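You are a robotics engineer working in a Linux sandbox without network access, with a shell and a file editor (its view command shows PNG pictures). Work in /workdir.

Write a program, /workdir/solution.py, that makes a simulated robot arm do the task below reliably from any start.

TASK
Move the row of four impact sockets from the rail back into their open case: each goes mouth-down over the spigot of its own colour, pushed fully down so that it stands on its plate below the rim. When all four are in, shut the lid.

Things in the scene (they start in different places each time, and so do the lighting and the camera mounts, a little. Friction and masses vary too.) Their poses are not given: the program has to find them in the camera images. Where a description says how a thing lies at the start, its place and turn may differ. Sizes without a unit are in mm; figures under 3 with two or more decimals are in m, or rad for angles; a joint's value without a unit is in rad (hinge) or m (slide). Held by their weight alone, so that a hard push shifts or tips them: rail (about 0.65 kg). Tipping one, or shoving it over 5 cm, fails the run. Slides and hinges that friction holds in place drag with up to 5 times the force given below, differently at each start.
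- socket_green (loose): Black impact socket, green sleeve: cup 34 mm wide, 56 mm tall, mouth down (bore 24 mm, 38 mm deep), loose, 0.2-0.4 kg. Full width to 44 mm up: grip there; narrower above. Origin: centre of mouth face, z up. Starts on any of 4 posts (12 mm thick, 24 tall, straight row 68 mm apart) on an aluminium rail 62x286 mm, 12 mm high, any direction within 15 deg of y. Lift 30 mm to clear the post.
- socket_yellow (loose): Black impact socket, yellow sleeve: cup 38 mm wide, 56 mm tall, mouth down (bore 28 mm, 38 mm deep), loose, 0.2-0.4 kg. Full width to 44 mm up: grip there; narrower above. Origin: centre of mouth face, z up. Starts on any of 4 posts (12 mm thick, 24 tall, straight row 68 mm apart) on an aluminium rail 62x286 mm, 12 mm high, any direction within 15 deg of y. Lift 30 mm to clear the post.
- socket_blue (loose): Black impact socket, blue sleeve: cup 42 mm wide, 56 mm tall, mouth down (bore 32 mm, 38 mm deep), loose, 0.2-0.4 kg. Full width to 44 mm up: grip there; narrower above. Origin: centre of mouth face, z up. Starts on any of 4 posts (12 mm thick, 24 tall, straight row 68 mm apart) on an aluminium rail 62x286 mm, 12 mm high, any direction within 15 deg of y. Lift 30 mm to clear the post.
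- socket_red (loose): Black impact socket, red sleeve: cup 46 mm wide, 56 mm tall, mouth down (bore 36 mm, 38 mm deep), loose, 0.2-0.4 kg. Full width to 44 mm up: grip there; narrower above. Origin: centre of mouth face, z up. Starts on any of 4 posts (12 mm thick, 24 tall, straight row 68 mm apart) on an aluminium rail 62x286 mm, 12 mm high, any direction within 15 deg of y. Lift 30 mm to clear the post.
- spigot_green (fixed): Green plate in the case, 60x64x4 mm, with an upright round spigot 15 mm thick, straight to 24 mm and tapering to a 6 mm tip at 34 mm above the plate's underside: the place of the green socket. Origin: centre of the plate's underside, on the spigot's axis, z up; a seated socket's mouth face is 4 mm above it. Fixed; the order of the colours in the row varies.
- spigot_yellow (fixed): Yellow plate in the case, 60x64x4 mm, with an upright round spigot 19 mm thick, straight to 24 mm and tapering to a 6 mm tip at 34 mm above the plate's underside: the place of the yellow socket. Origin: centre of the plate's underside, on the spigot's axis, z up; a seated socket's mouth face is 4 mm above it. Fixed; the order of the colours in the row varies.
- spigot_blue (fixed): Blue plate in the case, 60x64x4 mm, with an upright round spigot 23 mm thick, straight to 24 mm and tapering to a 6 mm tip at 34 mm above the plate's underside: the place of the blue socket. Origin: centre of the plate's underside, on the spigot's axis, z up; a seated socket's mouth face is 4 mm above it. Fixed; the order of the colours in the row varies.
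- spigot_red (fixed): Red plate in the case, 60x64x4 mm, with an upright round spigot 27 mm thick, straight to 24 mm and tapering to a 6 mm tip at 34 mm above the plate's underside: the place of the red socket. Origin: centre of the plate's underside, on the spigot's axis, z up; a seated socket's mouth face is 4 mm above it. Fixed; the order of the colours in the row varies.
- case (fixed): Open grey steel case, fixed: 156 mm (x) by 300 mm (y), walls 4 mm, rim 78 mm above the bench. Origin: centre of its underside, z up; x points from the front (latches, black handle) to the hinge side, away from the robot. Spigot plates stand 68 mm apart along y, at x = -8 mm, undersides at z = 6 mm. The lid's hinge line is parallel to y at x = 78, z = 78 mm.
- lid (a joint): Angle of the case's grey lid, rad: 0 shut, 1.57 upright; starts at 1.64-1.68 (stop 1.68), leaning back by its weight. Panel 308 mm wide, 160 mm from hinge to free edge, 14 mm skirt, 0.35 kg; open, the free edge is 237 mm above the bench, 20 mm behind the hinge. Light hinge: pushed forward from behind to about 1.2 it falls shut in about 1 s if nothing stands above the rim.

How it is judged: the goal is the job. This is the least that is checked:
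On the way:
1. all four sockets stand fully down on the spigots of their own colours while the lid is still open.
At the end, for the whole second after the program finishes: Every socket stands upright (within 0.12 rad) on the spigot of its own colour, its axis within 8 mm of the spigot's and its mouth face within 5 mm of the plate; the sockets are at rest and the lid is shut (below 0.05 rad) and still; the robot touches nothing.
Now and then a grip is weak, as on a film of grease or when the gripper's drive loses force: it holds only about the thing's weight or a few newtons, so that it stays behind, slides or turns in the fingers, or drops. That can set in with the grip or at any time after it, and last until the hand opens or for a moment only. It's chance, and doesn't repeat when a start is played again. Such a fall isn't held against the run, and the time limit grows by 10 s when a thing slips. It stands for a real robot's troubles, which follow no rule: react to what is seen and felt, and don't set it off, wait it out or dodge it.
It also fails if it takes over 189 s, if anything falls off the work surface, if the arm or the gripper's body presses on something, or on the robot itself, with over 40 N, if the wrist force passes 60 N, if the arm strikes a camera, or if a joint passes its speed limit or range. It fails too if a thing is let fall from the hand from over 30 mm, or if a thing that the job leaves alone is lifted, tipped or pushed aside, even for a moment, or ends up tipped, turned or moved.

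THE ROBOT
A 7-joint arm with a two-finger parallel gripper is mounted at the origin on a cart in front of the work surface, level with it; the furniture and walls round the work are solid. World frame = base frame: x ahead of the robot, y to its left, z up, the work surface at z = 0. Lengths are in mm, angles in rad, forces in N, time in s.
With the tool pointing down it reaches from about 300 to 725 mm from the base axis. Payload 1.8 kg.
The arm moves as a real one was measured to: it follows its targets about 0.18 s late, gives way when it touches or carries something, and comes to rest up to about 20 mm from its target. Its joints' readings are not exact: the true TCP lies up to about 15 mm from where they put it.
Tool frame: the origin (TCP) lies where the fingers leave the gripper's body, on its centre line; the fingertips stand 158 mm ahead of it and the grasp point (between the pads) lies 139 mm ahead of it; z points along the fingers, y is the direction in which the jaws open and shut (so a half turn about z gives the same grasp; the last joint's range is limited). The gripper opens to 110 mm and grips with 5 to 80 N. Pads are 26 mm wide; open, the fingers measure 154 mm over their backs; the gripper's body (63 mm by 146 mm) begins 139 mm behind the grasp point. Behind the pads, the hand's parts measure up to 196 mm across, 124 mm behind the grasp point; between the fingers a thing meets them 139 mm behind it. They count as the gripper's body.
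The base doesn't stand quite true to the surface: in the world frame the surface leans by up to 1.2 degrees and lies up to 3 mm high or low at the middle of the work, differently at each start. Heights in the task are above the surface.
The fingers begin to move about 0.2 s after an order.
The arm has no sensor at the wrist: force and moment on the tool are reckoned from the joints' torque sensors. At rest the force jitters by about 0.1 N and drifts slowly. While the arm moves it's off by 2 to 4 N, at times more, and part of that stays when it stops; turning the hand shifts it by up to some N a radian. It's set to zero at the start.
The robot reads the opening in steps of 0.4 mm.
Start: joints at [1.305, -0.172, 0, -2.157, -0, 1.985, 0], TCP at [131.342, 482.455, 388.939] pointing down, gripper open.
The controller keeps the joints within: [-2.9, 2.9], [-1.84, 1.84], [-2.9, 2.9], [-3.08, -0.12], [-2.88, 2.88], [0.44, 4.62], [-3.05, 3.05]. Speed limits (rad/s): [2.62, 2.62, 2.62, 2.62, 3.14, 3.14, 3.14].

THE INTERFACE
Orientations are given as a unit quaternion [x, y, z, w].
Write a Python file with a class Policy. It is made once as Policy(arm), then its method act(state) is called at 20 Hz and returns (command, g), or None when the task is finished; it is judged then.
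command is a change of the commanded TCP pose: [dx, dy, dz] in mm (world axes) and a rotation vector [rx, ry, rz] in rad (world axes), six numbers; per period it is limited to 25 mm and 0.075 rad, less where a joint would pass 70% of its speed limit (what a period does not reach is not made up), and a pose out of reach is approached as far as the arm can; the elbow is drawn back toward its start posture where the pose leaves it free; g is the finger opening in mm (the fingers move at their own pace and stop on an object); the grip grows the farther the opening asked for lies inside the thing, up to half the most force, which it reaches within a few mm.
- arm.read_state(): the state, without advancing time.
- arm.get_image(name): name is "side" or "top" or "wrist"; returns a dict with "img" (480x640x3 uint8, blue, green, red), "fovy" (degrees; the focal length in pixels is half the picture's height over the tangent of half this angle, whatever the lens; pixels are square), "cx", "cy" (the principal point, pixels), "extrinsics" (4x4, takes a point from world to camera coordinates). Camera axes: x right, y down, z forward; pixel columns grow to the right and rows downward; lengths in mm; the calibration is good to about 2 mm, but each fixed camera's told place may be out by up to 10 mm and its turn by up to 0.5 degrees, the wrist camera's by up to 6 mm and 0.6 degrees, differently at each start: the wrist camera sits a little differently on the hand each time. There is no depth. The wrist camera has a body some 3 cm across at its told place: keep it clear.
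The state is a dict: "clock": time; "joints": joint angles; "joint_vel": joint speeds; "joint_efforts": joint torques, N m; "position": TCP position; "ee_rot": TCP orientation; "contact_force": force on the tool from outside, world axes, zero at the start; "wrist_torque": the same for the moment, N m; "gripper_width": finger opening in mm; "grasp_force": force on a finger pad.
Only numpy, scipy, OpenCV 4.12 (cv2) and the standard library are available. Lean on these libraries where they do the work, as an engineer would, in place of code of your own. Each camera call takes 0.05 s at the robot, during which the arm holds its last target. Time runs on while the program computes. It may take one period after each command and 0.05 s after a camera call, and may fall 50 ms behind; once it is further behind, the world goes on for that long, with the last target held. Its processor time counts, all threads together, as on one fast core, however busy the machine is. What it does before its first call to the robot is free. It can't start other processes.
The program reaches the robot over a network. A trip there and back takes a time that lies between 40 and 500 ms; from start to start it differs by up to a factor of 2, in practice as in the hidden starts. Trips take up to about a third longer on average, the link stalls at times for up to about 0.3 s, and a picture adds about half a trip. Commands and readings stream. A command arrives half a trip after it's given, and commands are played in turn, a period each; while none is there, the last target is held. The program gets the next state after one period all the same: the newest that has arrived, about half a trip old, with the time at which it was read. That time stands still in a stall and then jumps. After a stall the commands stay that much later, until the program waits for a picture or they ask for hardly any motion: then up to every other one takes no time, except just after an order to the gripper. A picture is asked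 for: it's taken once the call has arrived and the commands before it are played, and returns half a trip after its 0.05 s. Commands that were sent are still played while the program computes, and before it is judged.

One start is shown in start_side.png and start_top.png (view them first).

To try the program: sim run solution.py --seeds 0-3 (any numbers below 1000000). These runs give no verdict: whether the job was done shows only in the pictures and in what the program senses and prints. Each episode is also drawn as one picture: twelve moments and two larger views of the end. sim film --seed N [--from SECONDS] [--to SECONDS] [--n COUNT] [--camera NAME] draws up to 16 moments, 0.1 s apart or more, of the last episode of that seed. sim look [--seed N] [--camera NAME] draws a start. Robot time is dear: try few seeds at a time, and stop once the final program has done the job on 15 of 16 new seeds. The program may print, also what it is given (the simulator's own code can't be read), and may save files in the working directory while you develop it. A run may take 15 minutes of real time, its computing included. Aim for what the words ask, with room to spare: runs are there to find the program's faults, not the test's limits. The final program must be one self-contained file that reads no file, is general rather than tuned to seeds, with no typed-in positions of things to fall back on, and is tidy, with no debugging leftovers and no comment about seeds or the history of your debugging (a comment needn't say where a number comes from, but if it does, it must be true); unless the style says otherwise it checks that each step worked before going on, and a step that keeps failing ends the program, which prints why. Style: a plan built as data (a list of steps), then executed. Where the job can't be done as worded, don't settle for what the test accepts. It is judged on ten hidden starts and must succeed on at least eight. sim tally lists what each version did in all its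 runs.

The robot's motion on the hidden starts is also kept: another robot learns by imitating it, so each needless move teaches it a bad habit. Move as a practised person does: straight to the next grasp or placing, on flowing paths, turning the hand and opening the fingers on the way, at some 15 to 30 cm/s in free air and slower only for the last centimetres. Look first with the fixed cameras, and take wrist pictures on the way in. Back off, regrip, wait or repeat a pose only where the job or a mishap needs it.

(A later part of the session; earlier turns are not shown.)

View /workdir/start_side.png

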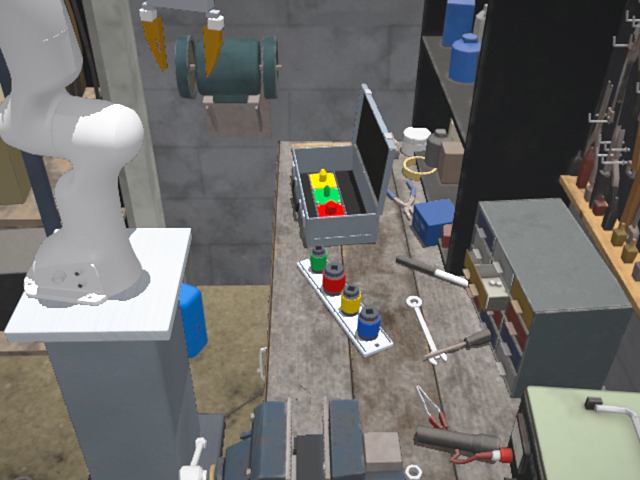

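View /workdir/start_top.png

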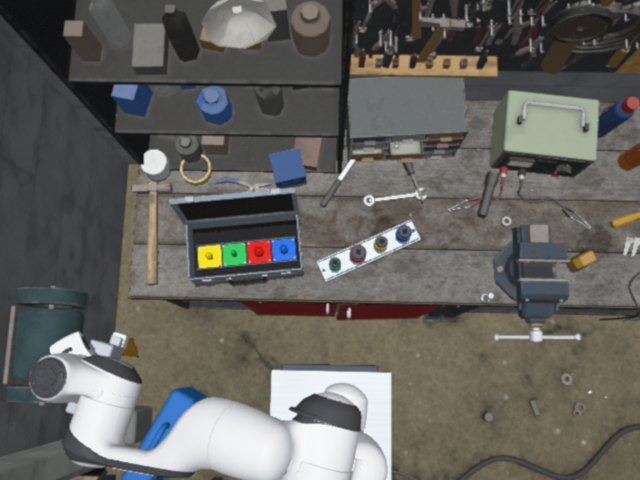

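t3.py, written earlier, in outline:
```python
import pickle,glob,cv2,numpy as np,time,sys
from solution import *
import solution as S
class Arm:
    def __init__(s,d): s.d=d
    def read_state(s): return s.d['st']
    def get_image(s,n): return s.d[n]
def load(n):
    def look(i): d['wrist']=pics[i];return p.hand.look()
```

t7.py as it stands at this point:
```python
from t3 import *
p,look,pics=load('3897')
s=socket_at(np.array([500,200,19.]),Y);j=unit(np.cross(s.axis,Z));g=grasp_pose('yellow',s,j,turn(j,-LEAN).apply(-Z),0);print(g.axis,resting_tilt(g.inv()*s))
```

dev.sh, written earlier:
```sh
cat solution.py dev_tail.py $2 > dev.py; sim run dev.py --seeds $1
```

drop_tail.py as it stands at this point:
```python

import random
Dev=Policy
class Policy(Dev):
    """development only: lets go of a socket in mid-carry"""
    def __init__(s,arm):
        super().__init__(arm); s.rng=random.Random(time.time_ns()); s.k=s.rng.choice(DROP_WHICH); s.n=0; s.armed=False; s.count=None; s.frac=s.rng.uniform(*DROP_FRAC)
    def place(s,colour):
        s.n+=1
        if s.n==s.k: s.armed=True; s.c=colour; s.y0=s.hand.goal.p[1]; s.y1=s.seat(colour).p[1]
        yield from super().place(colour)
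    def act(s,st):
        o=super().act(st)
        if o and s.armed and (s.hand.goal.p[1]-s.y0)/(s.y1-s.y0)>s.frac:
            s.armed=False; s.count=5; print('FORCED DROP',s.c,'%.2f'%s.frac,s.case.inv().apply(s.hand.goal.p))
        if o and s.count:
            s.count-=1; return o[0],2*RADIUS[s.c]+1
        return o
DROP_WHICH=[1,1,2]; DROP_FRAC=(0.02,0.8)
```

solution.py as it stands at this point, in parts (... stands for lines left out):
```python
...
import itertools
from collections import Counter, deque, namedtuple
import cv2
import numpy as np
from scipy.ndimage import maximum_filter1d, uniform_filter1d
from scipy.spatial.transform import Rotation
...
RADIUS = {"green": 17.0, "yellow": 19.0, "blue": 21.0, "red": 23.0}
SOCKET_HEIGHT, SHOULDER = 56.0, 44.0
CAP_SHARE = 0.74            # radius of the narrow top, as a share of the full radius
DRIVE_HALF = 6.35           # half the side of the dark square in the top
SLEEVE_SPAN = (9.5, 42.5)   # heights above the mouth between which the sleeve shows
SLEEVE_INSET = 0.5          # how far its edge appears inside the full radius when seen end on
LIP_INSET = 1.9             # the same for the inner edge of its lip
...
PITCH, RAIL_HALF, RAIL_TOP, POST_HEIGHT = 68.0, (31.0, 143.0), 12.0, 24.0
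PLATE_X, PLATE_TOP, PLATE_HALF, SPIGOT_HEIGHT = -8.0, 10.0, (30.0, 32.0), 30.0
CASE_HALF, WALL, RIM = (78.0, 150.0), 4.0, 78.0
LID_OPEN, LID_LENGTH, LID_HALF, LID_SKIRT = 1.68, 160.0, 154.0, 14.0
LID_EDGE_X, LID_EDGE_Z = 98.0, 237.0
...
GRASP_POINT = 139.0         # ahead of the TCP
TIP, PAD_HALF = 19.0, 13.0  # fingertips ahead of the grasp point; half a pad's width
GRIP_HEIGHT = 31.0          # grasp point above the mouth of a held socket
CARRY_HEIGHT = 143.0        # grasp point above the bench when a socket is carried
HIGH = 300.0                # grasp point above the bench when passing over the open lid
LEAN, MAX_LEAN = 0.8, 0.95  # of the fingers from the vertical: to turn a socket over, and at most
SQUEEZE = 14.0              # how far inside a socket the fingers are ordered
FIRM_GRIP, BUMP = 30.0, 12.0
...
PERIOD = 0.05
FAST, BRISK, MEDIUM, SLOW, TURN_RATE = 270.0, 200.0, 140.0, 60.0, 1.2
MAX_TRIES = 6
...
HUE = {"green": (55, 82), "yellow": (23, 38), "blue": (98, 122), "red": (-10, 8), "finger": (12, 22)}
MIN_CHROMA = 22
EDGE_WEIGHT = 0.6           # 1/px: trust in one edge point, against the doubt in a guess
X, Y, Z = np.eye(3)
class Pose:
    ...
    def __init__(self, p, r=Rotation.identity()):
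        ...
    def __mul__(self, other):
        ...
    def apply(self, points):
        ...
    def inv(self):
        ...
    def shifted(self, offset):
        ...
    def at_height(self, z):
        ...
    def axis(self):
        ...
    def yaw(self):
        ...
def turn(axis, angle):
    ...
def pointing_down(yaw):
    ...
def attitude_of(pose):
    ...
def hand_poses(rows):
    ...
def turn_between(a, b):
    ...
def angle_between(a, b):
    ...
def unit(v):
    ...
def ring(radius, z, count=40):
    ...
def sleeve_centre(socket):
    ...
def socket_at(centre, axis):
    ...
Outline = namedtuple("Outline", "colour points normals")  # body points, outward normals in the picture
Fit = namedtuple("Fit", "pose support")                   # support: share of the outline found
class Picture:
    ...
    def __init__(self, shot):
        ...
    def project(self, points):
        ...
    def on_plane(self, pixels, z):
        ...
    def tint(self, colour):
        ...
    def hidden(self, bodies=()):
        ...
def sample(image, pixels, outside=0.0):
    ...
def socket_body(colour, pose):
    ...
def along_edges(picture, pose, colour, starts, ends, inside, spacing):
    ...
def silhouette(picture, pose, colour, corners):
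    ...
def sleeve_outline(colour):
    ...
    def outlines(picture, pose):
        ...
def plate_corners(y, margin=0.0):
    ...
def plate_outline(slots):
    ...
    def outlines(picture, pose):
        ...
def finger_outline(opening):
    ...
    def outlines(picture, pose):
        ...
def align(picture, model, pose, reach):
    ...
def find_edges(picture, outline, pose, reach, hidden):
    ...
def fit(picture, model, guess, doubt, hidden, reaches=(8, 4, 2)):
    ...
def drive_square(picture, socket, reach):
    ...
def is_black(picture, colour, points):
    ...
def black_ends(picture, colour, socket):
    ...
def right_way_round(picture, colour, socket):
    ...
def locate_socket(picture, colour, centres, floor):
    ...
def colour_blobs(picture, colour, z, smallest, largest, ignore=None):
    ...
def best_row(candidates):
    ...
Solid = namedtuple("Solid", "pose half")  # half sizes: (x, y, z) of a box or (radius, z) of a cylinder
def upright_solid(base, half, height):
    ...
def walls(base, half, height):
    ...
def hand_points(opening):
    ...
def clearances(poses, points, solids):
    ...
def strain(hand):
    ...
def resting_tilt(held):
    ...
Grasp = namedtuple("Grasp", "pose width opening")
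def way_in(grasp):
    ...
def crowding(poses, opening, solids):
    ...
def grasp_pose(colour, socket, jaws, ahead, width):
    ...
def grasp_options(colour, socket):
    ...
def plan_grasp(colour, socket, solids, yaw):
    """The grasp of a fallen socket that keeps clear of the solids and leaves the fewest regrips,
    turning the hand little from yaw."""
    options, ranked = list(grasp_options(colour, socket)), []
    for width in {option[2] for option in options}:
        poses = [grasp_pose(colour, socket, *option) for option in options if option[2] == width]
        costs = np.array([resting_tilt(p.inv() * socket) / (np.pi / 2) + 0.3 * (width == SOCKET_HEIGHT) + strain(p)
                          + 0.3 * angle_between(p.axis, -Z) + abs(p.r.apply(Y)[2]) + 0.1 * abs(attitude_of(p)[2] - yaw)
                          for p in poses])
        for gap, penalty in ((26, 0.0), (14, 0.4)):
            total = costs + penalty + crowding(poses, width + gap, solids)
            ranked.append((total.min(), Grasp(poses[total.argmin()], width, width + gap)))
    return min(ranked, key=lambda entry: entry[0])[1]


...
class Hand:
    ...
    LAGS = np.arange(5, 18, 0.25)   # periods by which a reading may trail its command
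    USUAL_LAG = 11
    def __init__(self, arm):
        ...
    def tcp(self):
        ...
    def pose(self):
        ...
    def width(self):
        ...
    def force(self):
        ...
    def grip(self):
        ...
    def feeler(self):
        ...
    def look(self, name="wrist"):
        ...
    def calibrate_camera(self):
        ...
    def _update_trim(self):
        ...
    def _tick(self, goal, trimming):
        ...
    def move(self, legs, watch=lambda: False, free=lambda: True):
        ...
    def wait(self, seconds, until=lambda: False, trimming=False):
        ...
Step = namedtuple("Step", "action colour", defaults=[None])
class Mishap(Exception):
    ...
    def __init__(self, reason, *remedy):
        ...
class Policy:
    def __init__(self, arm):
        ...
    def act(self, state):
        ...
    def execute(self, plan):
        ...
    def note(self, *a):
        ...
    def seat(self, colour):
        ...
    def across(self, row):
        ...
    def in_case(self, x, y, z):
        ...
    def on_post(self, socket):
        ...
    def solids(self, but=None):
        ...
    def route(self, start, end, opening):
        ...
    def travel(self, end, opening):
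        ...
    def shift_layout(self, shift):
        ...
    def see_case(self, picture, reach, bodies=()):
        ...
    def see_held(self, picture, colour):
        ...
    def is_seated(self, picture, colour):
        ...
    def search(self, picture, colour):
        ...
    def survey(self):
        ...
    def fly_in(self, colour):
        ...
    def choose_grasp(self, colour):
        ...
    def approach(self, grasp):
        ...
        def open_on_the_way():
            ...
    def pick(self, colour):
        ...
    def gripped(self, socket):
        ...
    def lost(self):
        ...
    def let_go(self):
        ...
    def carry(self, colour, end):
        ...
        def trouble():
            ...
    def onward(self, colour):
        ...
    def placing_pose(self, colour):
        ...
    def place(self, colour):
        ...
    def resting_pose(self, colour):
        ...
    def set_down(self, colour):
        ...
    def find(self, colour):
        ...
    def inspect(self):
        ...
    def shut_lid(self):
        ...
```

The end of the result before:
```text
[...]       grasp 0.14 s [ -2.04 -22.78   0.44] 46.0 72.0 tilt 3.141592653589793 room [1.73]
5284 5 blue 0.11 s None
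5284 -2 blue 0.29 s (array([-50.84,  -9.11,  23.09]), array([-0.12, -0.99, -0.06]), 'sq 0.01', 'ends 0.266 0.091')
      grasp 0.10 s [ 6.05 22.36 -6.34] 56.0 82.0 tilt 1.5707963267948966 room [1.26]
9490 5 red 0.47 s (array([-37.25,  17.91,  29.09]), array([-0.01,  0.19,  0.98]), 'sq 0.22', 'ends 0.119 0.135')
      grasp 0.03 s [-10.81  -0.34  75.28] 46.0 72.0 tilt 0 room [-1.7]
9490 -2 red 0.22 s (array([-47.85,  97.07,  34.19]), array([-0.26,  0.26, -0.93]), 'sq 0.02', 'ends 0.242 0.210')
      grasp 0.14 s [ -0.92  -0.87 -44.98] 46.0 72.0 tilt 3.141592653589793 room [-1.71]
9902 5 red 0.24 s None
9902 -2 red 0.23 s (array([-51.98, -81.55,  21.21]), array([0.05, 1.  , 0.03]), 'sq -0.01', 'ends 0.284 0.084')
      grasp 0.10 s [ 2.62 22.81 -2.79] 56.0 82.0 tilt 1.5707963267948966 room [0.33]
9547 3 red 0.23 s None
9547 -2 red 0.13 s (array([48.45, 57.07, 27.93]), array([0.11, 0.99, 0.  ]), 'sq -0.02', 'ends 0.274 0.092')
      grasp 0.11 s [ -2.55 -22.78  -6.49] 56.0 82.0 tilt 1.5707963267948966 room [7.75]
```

```bash
cd /workdir; cat > t7.py <<'E'
from t3 import *
for n,i,c in (('9902',-2,'red'),('9947',-3,'blue')):
  p,look,pics=load(n);p.see_case(look(i),45);s=p.search(look(i),c);p.sockets={};so=p.solids(c)
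  print(p.case.p,p.case.yaw,s.p)
  for o in grasp_options(c,s):
    if o[2]==56:
        g=grasp_pose(c,s,*o);d=[clearances([g],hand_points(82),[k])[0] for k in so]
        print(np.degrees(attitude_of(g)),strain(g),crowding([g],82,so),np.argmin(d),min(d),p.case.inv().apply(g.p))
E
python3 t7.py
```

```text
[478.57 176.16   5.32] -0.04281511033369684 [421.73  70.93  25.74]
[ 1.47 -0.08 -3.09] 0.0 [5.3] 8 -3.4970149993896484 [-51.98 -81.56  21.5 ]
[  0.83 -11.52  -3.24] 0.1380924859736666 [5.25] 8 -3.374279022216797 [-52.49 -81.6   23.7 ]
[ 2.06 11.37 -2.94] 0.0 [4.15] 8 -0.6211318969726562 [-51.48 -81.62  23.7 ]
[  0.15 -22.96  -3.39] 1.7327763167191832 [4.08] 0 -0.4478328227996826 [-53.62 -81.62  25.06]
[ 2.62 22.81 -2.79] 0.0 [2.27] 1 0.3348662853240967 [-50.36 -81.66  25.06]
[ -0.57 -34.4   -3.55] 3.1506631501829774 [14.59] 0 -1.7246971130371094 [-54.94 -81.62  25.52]
[ 3.14 34.26 -2.64] 1.1004903574306089 [5.45] 7 -2.977851629257202 [-49.03 -81.69  25.52]
[  1.47  -0.08 176.91] 2.4126036708816434 [5.3] 8 -3.4970149993896484 [-51.98 -81.56  21.5 ]
[  0.83 -11.52 176.76] 2.2899734213341194 [5.25] 8 -3.374279022216797 [-52.49 -81.6   23.7 ]
[  2.06  11.37 177.06] 2.603830236906033 [4.15] 8 -0.6211318969726562 [-51.48 -81.62  23.7 ]
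[  0.15 -22.96 176.61] 3.520522072583082 [4.08] 0 -0.4478328227996826 [-53.62 -81.62  25.06]
[  2.62  22.81 177.21] 2.7455023886598706 [2.27] 1 0.3348662853240967 [-50.36 -81.66  25.06]
[ -0.57 -34.4  176.45] 4.432972193566274 [14.59] 0 -1.7246971130371094 [-54.94 -81.62  25.52]
[  3.14  34.26 177.36] 3.9510195481476904 [5.45] 7 -2.977851629257202 [-49.03 -81.69  25.52]
[ 466.9  -193.68    5.15] -0.0032423666179525377 [ 416.06 -196.51   29.96]
[-3.   -0.07  1.26] 0.0 [4.9] 8 -2.502826690673828 [-51.48  22.99  25.86]
[ -2.7  -11.53   1.56] 0.0 [4.56] 0 -1.639207363128662 [-52.4   23.08  28.06]
[-3.21 11.4   0.96] 0.0 [4.35] 8 -1.1258933544158936 [-50.57  23.12  28.06]
[ -2.33 -22.99   1.87] 1.3108336321702538 [4.61] 0 -1.7647753953933716 [-53.98  23.1   29.42]
[-3.34 22.86  0.65] 0.0 [1.87] 8 1.3153648376464844 [-49.    23.23  29.42]
[ -1.87 -34.44   2.19] 2.5920172052557477 [14.63] 0 -1.8285582065582275 [-55.83  23.08  29.87]
[-3.38 34.33  0.33] 0.9023260629865794 [5.5] 7 -2.782888889312744 [-47.15  23.3   29.87]
[  -3.     -0.07 -178.74] 1.8415644643639872 [4.9] 8 -2.502826690673828 [-51.48  22.99  25.86]
[  -2.7   -11.53 -178.44] 1.4716437526423087 [4.56] 0 -1.639207363128662 [-52.4   23.08  28.06]
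[  -3.21   11.4  -179.04] 2.118302130963048 [4.35] 8 -1.1258933544158936 [-50.57  23.12  28.06]
[  -2.33  -22.99 -178.13] 2.2803948340287956 [4.61] 0 -1.7647753953933716 [-53.98  23.1   29.42]
[  -3.34   22.86 -179.35] 2.3258618725969726 [1.87] 8 1.3153648376464844 [-49.    23.23  29.42]
[  -1.87  -34.44 -177.81] 2.8972036151703318 [14.63] 0 -1.8285582065582275 [-55.83  23.08  29.87]
[  -3.38   34.33 -179.67] 3.3838493256737725 [5.5] 7 -2.782888889312744 [-47.15  23.3   29.87]
```

```bash
cd /workdir; python3 - <<'E'
s=open('solution.py').read()
def rep(a,b):
    global s
    assert s.count(a)==1,(a,s.count(a)); s=s.replace(a,b)
rep('''        for gap, penalty in ((26, 0.0), (14, 0.4)):
            total = costs + penalty + crowding(poses, width + gap, solids)
            ranked.append((total.min(), Grasp(poses[total.argmin()], width, width + gap)))
''','''        for gap, back in itertools.product((26, 14), (0, 7)):  # where it is tight, open less or reach less deep
            variants = [p * Pose(-back * Z) for p in poses]
            total = costs + 0.4 * (gap < 20) + 0.4 * (back > 0) + crowding(variants, width + gap, solids)
            ranked.append((total.min(), Grasp(variants[total.argmin()], width, width + gap)))
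''')
open('solution.py','w').write(s)
E
python3 t3.py | grep grasp; sed -i 's/DROP_WHICH=\[1,1,2\]/DROP_WHICH=[1,2,3,4]/' drop_tail.py; sh dev.sh 44-49 drop_tail.py > o.txt; cat > flt.py <<'E'
import sys,re
on=False
for l in open('o.txt'):
    if l.startswith('seed'): on=False
    if 'FORCED' in l or ' s, ' in l and 'weak' not in l: on=True
    if (on and 'case [' not in l and ' seated ' not in l) or not re.match(r'\s+[\d.]+ #',l):
        if 'drawn' not in l and 'printed' not in l: print(l.rstrip().replace('(forces smoothed over 0.04 s; joint_speed as a share of its limit)',''))
    if ' seat [' in l: on=False
E
python3 flt.py
```

```text
      grasp 0.16 s [39.37 -9.58 15.97] 38.0 64.0 tilt 1.5707963267948966 room [9.54]
      grasp 0.16 s [ 39.16 -10.4   14.78] 38.0 64.0 tilt 1.5707963267948966 room [10.47]
      grasp 0.16 s [-44.23 -12.01 105.2 ] 46.0 72.0 tilt 0 room [32.31]
      grasp 0.16 s [-44.31 -11.73 104.82] 46.0 72.0 tilt 0 room [30.]
      grasp 0.27 s [-45.12  11.17  74.52] 46.0 72.0 tilt 1.5707963267948966 room [15.9]
      grasp 0.23 s [-44.74  10.52  74.23] 46.0 72.0 tilt 1.5707963267948966 room [17.34]
      grasp 0.17 s [ 0.    0.   54.38] 38.0 64.0 tilt 1.5707963267948966 room [7.21]
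      grasp 0.17 s [ 0.    0.   54.01] 38.0 64.0 tilt 1.5707963267948966 room [4.73]
      grasp 0.17 s [-2.05 -0.04  1.14] 56.0 82.0 tilt 1.5707963267948966 room [2.03]
      grasp 0.15 s [-3.34 22.86  0.65] 56.0 82.0 tilt 1.5707963267948966 room [1.32]
      grasp 0.24 s [ -2.04 -22.78   0.44] 46.0 72.0 tilt 3.141592653589793 room [4.46]
      grasp 0.16 s [ 6.05 22.36 -6.34] 56.0 82.0 tilt 1.5707963267948966 room [1.26]
      grasp 0.05 s [-10.81  -0.34  -0.03] 46.0 60.0 tilt 0 room [1.37]
      grasp 0.24 s [13.92 -7.78 -5.03] 46.0 60.0 tilt 3.141592653589793 room [4.46]
      grasp 0.16 s [ 2.62 22.81 -2.79] 56.0 82.0 tilt 1.5707963267948966 room [0.33]
      grasp 0.16 s [ -2.55 -22.78  -6.49] 56.0 82.0 tilt 1.5707963267948966 room [7.75]
seed 44: ran (44.57 s, 0.57 s of it while the program computed)
  peaks : {'wrist_N': 20.51, 'joint_speed': 0.62}
      3.8 #2 socket red [ 436.4 -129.6   16. ] d [ -7.  -12.3   4. ] tilt [-0.2  0.2] sup 0.97
      6.2 #2 grip 44.6 12.1 [-3.   1.5  2.2] [ -0.    0.  -89.8] 46.0 76.0
    FORCED DROP red 0.48 [ -55.4 -236.2  144.1]
    8.4 s, place red: the socket slipped out
      8.7 #3 search red [380.3  84.    2.2] d [-122.3  -79.8   -3.2] tilt [-0.8  1.1] sup 0.78
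     10.7 #4 socket red [371.   82.9  50.6] d [-8.5 -2.1 -3.6] tilt [-0.3 -0. ] sup 0.71
     13.8 #4 grip 42.7 42.2 [1.  0.2 5.8] [ 43.2  11.2 -74.8] 46.0 72.0
     19.9 #4 down [-0.1 -0.7 -3.1] [-0.8 -3.9 -3. ] [45.2  0.1 90.2]
     22.3 #5 socket red [517.6 -76.6  28.7] d [6.3 3.5 1.6] tilt [-1.5 57.3] sup 0.82
     25.8 #5 grip 43.1 39.8 [ 1.6 -3.   6.2] [-45.8  -0.1  90.2] 46.0 72.0
     28.1 #6 held [503.1 148.6 101.3] d [ 0.2  1.3 -0.1] tilt [-3.   5.3] sup 0.42
    28.1 s, place red: the socket has turned in the fingers
     31.8 #7 held [495.8 168.1  89.3] d [-0.4 -0.2 -0.2] tilt [ 5.2 -1.3] sup 0.43
     33.9 #7 seat [ 1.5  0.2 20.1] [-7.2 -0.1 11.5]
    33.9 s, place red: the socket did not go fully down
     34.9 #8 held [517.  165.1  87.1] d [ 0.2 -0.1 -0.1] tilt [ 0.4 -0.8] sup 0.44
     36.9 #8 seat [-1.9 -1.  19.6] [-4.7  1.1 15.1]
    36.9 s, place red: the socket did not go fully down
     38.0 #9 held [515.4 167.8  84.6] d [ 0. -0.  0.] tilt [ 0.6 -0.9] sup 0.44
     40.0 #9 seat [-2.  -0.4 19.4] [-2.8  3.4  9.8]
    40.0 s, place red: the socket did not go fully down
     41.0 #10 held [514.5 168.   83.6] d [0. 0. 0.] tilt [ 0.5 -0.9] sup 0.44
     43.0 #10 seat [-2.6  0.8 17.6] [-4.2 -2.4  8.1]
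    43.0 s, place red: the socket did not go fully down
    Giving up: 'place red' did not succeed in 6 tries.
    /workdir/d/r_6840456350.pkl
seed 45: ran (59.46 s, 0.38 s of it while the program computed)
  peaks : {'wrist_N': 11.59, 'joint_speed': 0.47}
      3.5 #2 socket blue [ 438.1 -109.    17.6] d [-10.3   1.    5.6] tilt [0.1 0.2] sup 0.99
      5.7 #2 grip 39.3 40.0 [ 1.  -0.4  2.6] [  0.    0.  -97.1] 42.0 72.0
      7.5 #3 held [435.8 111.  113.8] d [-0.1  1.8 -0.1] tilt [-0.6  0.4] sup 0.33
      9.8 #3 seat [-0.8  0.5  4.5] [-5.2 -1.9  0.9]
    FORCED DROP red 0.31 [ -60.7 -379.1  142.9]
    37.6 s, place red: the socket slipped out
    39.5 s, inspect: red not seated
     40.2 #11 search red [450.3  24.6  29.9] d [  -1.9 -162.7   16.5] tilt [53.9 19.2] sup 0.21
     41.4 #12 search red [469.2  17.   28.8] d [  16.9 -169.7   15.8] tilt [-12.2  56. ] sup 0.58
     43.7 #13 socket red [448.4  64.4  22.2] d [-9.7 -3.4 -7.1] tilt [ 12.8 -55.7] sup 0.84
     46.7 #13 grip 42.3 23.7 [0.3 0.4 8.4] [ 43.1  18.6 -82.4] 46.0 72.0
     49.6 #14 held [437.7 184.7 111.2] d [-0.2  0.2 -2.3] tilt [ 1.6 -1.9] sup 0.44
     51.8 #14 seat [ 2.4 -0.2  2.1] [-7.3  5.5  6.8]
    Done after 57.8 s: all sockets seated, lid shut.
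    /workdir/d/r_6846113402.pkl
seed 46: ran (67.72 s, 0.38 s of it while the program computed)
  peaks : {'wrist_N': 10.16, 'joint_speed': 0.69}
      3.8 #2 socket yellow [ 528.1 -138.1   18.1] d [-4.3 -3.   6.1] tilt [-0.1  0.2] sup 0.79
      6.0 #2 grip 34.8 40.0 [1.7 0.6 2.4] [  0.    0.  -95.3] 38.0 68.0
    FORCED DROP yellow 0.45 [  -9.7 -108.5  144.2]
    8.6 s, place yellow: the socket slipped out
      8.9 #3 search yellow [447.6 122.1  25.1] d [ -38.4 -151.1   14.5] tilt [-4.4 56.9] sup 0.71
     11.5 #4 socket yellow [447.1 123.5  24.6] d [-0.5  1.3 -0.5] tilt [-5. 57.] sup 0.73
     14.7 #4 grip 54.4 39.2 [1.1 0.  6.4] [-6.  11.   3.9] 56.0 82.0
     19.3 #4 down [-1.8  1.  -0.1] [-0.2  1.5  3.2] [-0.  -0.  24.7]
     22.0 #5 socket yellow [ 468.9 -162.4   21.3] d [ 5.   6.6 -3.8] tilt [-24.   51.9] sup 0.72
     25.1 #5 grip 34.0 40.0 [ 1.7 -0.3  4. ] [-45.6 -11.1 -60.5] 38.0 64.0
     27.6 #6 held [487.3 251.2 106.5] d [ 0.4 -0.2  1.1] tilt [-2.2  5.1] sup 0.35
     29.9 #6 seat [-4.5  0.2  1.4] [ 1.5 -1.4  4. ]
    Done after 66.0 s: all sockets seated, lid shut.
    /workdir/d/r_6858825010.pkl
seed 47: ran (71.73 s, 0.32 s of it while the program computed)
  peaks : {'wrist_N': 8.86, 'joint_speed': 0.73}
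      3.7 #2 socket red [ 480.8 -109.3   13.5] d [ -6.8 -16.2   1.5] tilt [0.1 0.1] sup 0.92
      6.2 #2 grip 43.5 40.0 [1.2 1.  2.1] [ -0.   0. -74.] 46.0 76.0
    8.3 s, place red: the grip was weak, gripped again
     10.7 #3 held [443.9 233.8 116.2] d [-0.5 -0.8  0.1] tilt [0.3 0.6] sup 0.30
     13.6 #3 seat [-0.2 -0.   1.9] [-2.4  4.  -0.3]
    FORCED DROP green 0.03 [  75.2 -491.9  140.3]
    32.4 s, place green: the socket slipped out
     32.7 #7 search green [ 544.7 -115.6   18.6] d [  62.1 -521.    10.2] tilt [40.1 40.8] sup 0.61
     34.6 #8 socket green [ 545.6 -115.1   11.1] d [ 0.9  0.4 -7.5] tilt [39.7 41.2] sup 0.62
     37.9 #8 grip 29.5 40.1 [ 1.5 -0.8  4.5] [   0.     0.  -134.5] 34.0 60.0
     42.9 #8 down [-4.2 -0.2 -4.1] [-0.8  4.6 -2.3] [ -2.1  -2.1 -44. ]
     44.8 #9 socket green [543.5 -12.   12.7] d [-2.3  1.  -5.8] tilt [-40.8  40. ] sup 0.78
     48.1 #9 grip 29.5 40.1 [2.3 0.5 1.2] [-31.8 -33.  -44. ] 34.0 60.0
     50.6 #10 held [484.2 379.2 112.2] d [-0.4 -0.9  0.2] tilt [-3.6  4.3] sup 0.39
     53.2 #10 seat [-2.9 -2.6  0.7] [1.2 5.5 3. ]
    Done after 69.9 s: all sockets seated, lid shut.
    /workdir/d/r_6895713147.pkl
seed 48: stopped at 48.26 s: the arm or the gripper's body pressed on something with over 40 N (gripper body/arm wrist3 on lid_c1) (48.26 s, 0.57 s of it while the program computed)
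  peaks : {'wrist_N': 35.75, 'joint_speed': 0.57}
      3.7 #2 socket green [ 487.9 -161.2   15.1] d [-1.7  0.6  3.1] tilt [0.  0.2] sup 0.84
      6.3 #2 grip 31.0 40.0 [ 1.  -0.3  2.1] [ -0.   0. -85.] 34.0 64.0
      8.7 #3 held [433.  182.  116.2] d [-0.   1.7  0.1] tilt [-1.2  2. ] sup 0.33
     11.2 #3 seat [-1.8  0.7  0.9] [-4.8  1.2 -2.3]
    FORCED DROP blue 0.59 [   1.4 -245.6  143.1]
    38.6 s, place blue: the socket slipped out
     38.9 #9 search blue [ 472.6 -102.     9.2] d [ 13.9 -91.    2. ] tilt [0.3 2.2] sup 0.91
     41.4 #10 socket blue [ 465.  -103.    54.5] d [-7.9 -3.  -6.6] tilt [-0.7 -0.4] sup 0.76
     44.6 #10 grip 38.9 39.9 [4.2 1.1 6.1] [ 43.7   0.2 -90.1] 42.0 68.0
     47.9 #10 down [-9.9  1.4 86.4] [-10.9  -2.7  15.7] [-45.   -3.9 -85. ]
seed 49: ran (52.68 s, 0.23 s of it while the program computed)
  peaks : {'wrist_N': 8.45, 'joint_speed': 0.31}
      3.4 #2 socket blue [434.6 -99.5  13.2] d [ -0.  -10.9   1.2] tilt [-0.1 -0.2] sup 0.88
      5.5 #2 grip 39.3 40.0 [ 0.8 -0.2  2.5] [ -0.    0.  -65.2] 42.0 72.0
      7.6 #3 held [442.  200.7 116.1] d [0.1 1.9 1. ] tilt [-1.1 -0.7] sup 0.35
     10.0 #3 seat [0.5 0.5 0.9] [ 3.3  3.6 -3. ]
    FORCED DROP yellow 0.62 [ -10.4 -217.2  144.9]
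    17.0 s, place yellow: the socket slipped out
     17.4 #5 search yellow [464.6  47.4   8.7] d [   1.5 -101.1   -6.8] tilt [-1.  -0.8] sup 0.95
     18.6 #6 socket yellow [463.6  44.9   7.1] d [-1.  -2.5 -1.6] tilt [-1.1  0.2] sup 0.96
     21.8 #6 grip 35.5 40.0 [-0.2  0.4  3.8] [  0.8  -1.  -90. ] 38.0 64.0
     23.3 #7 held [461.8 137.6 114.8] d [-0.2  1.2  0.1] tilt [-1.4  1.3] sup 0.25
     25.5 #7 seat [-0.7 -0.2  3.7] [0.5 3.5 9. ]
    Done after 50.9 s: all sockets seated, lid shut.
    /workdir/d/r_6928525749.pkl
6 run
```

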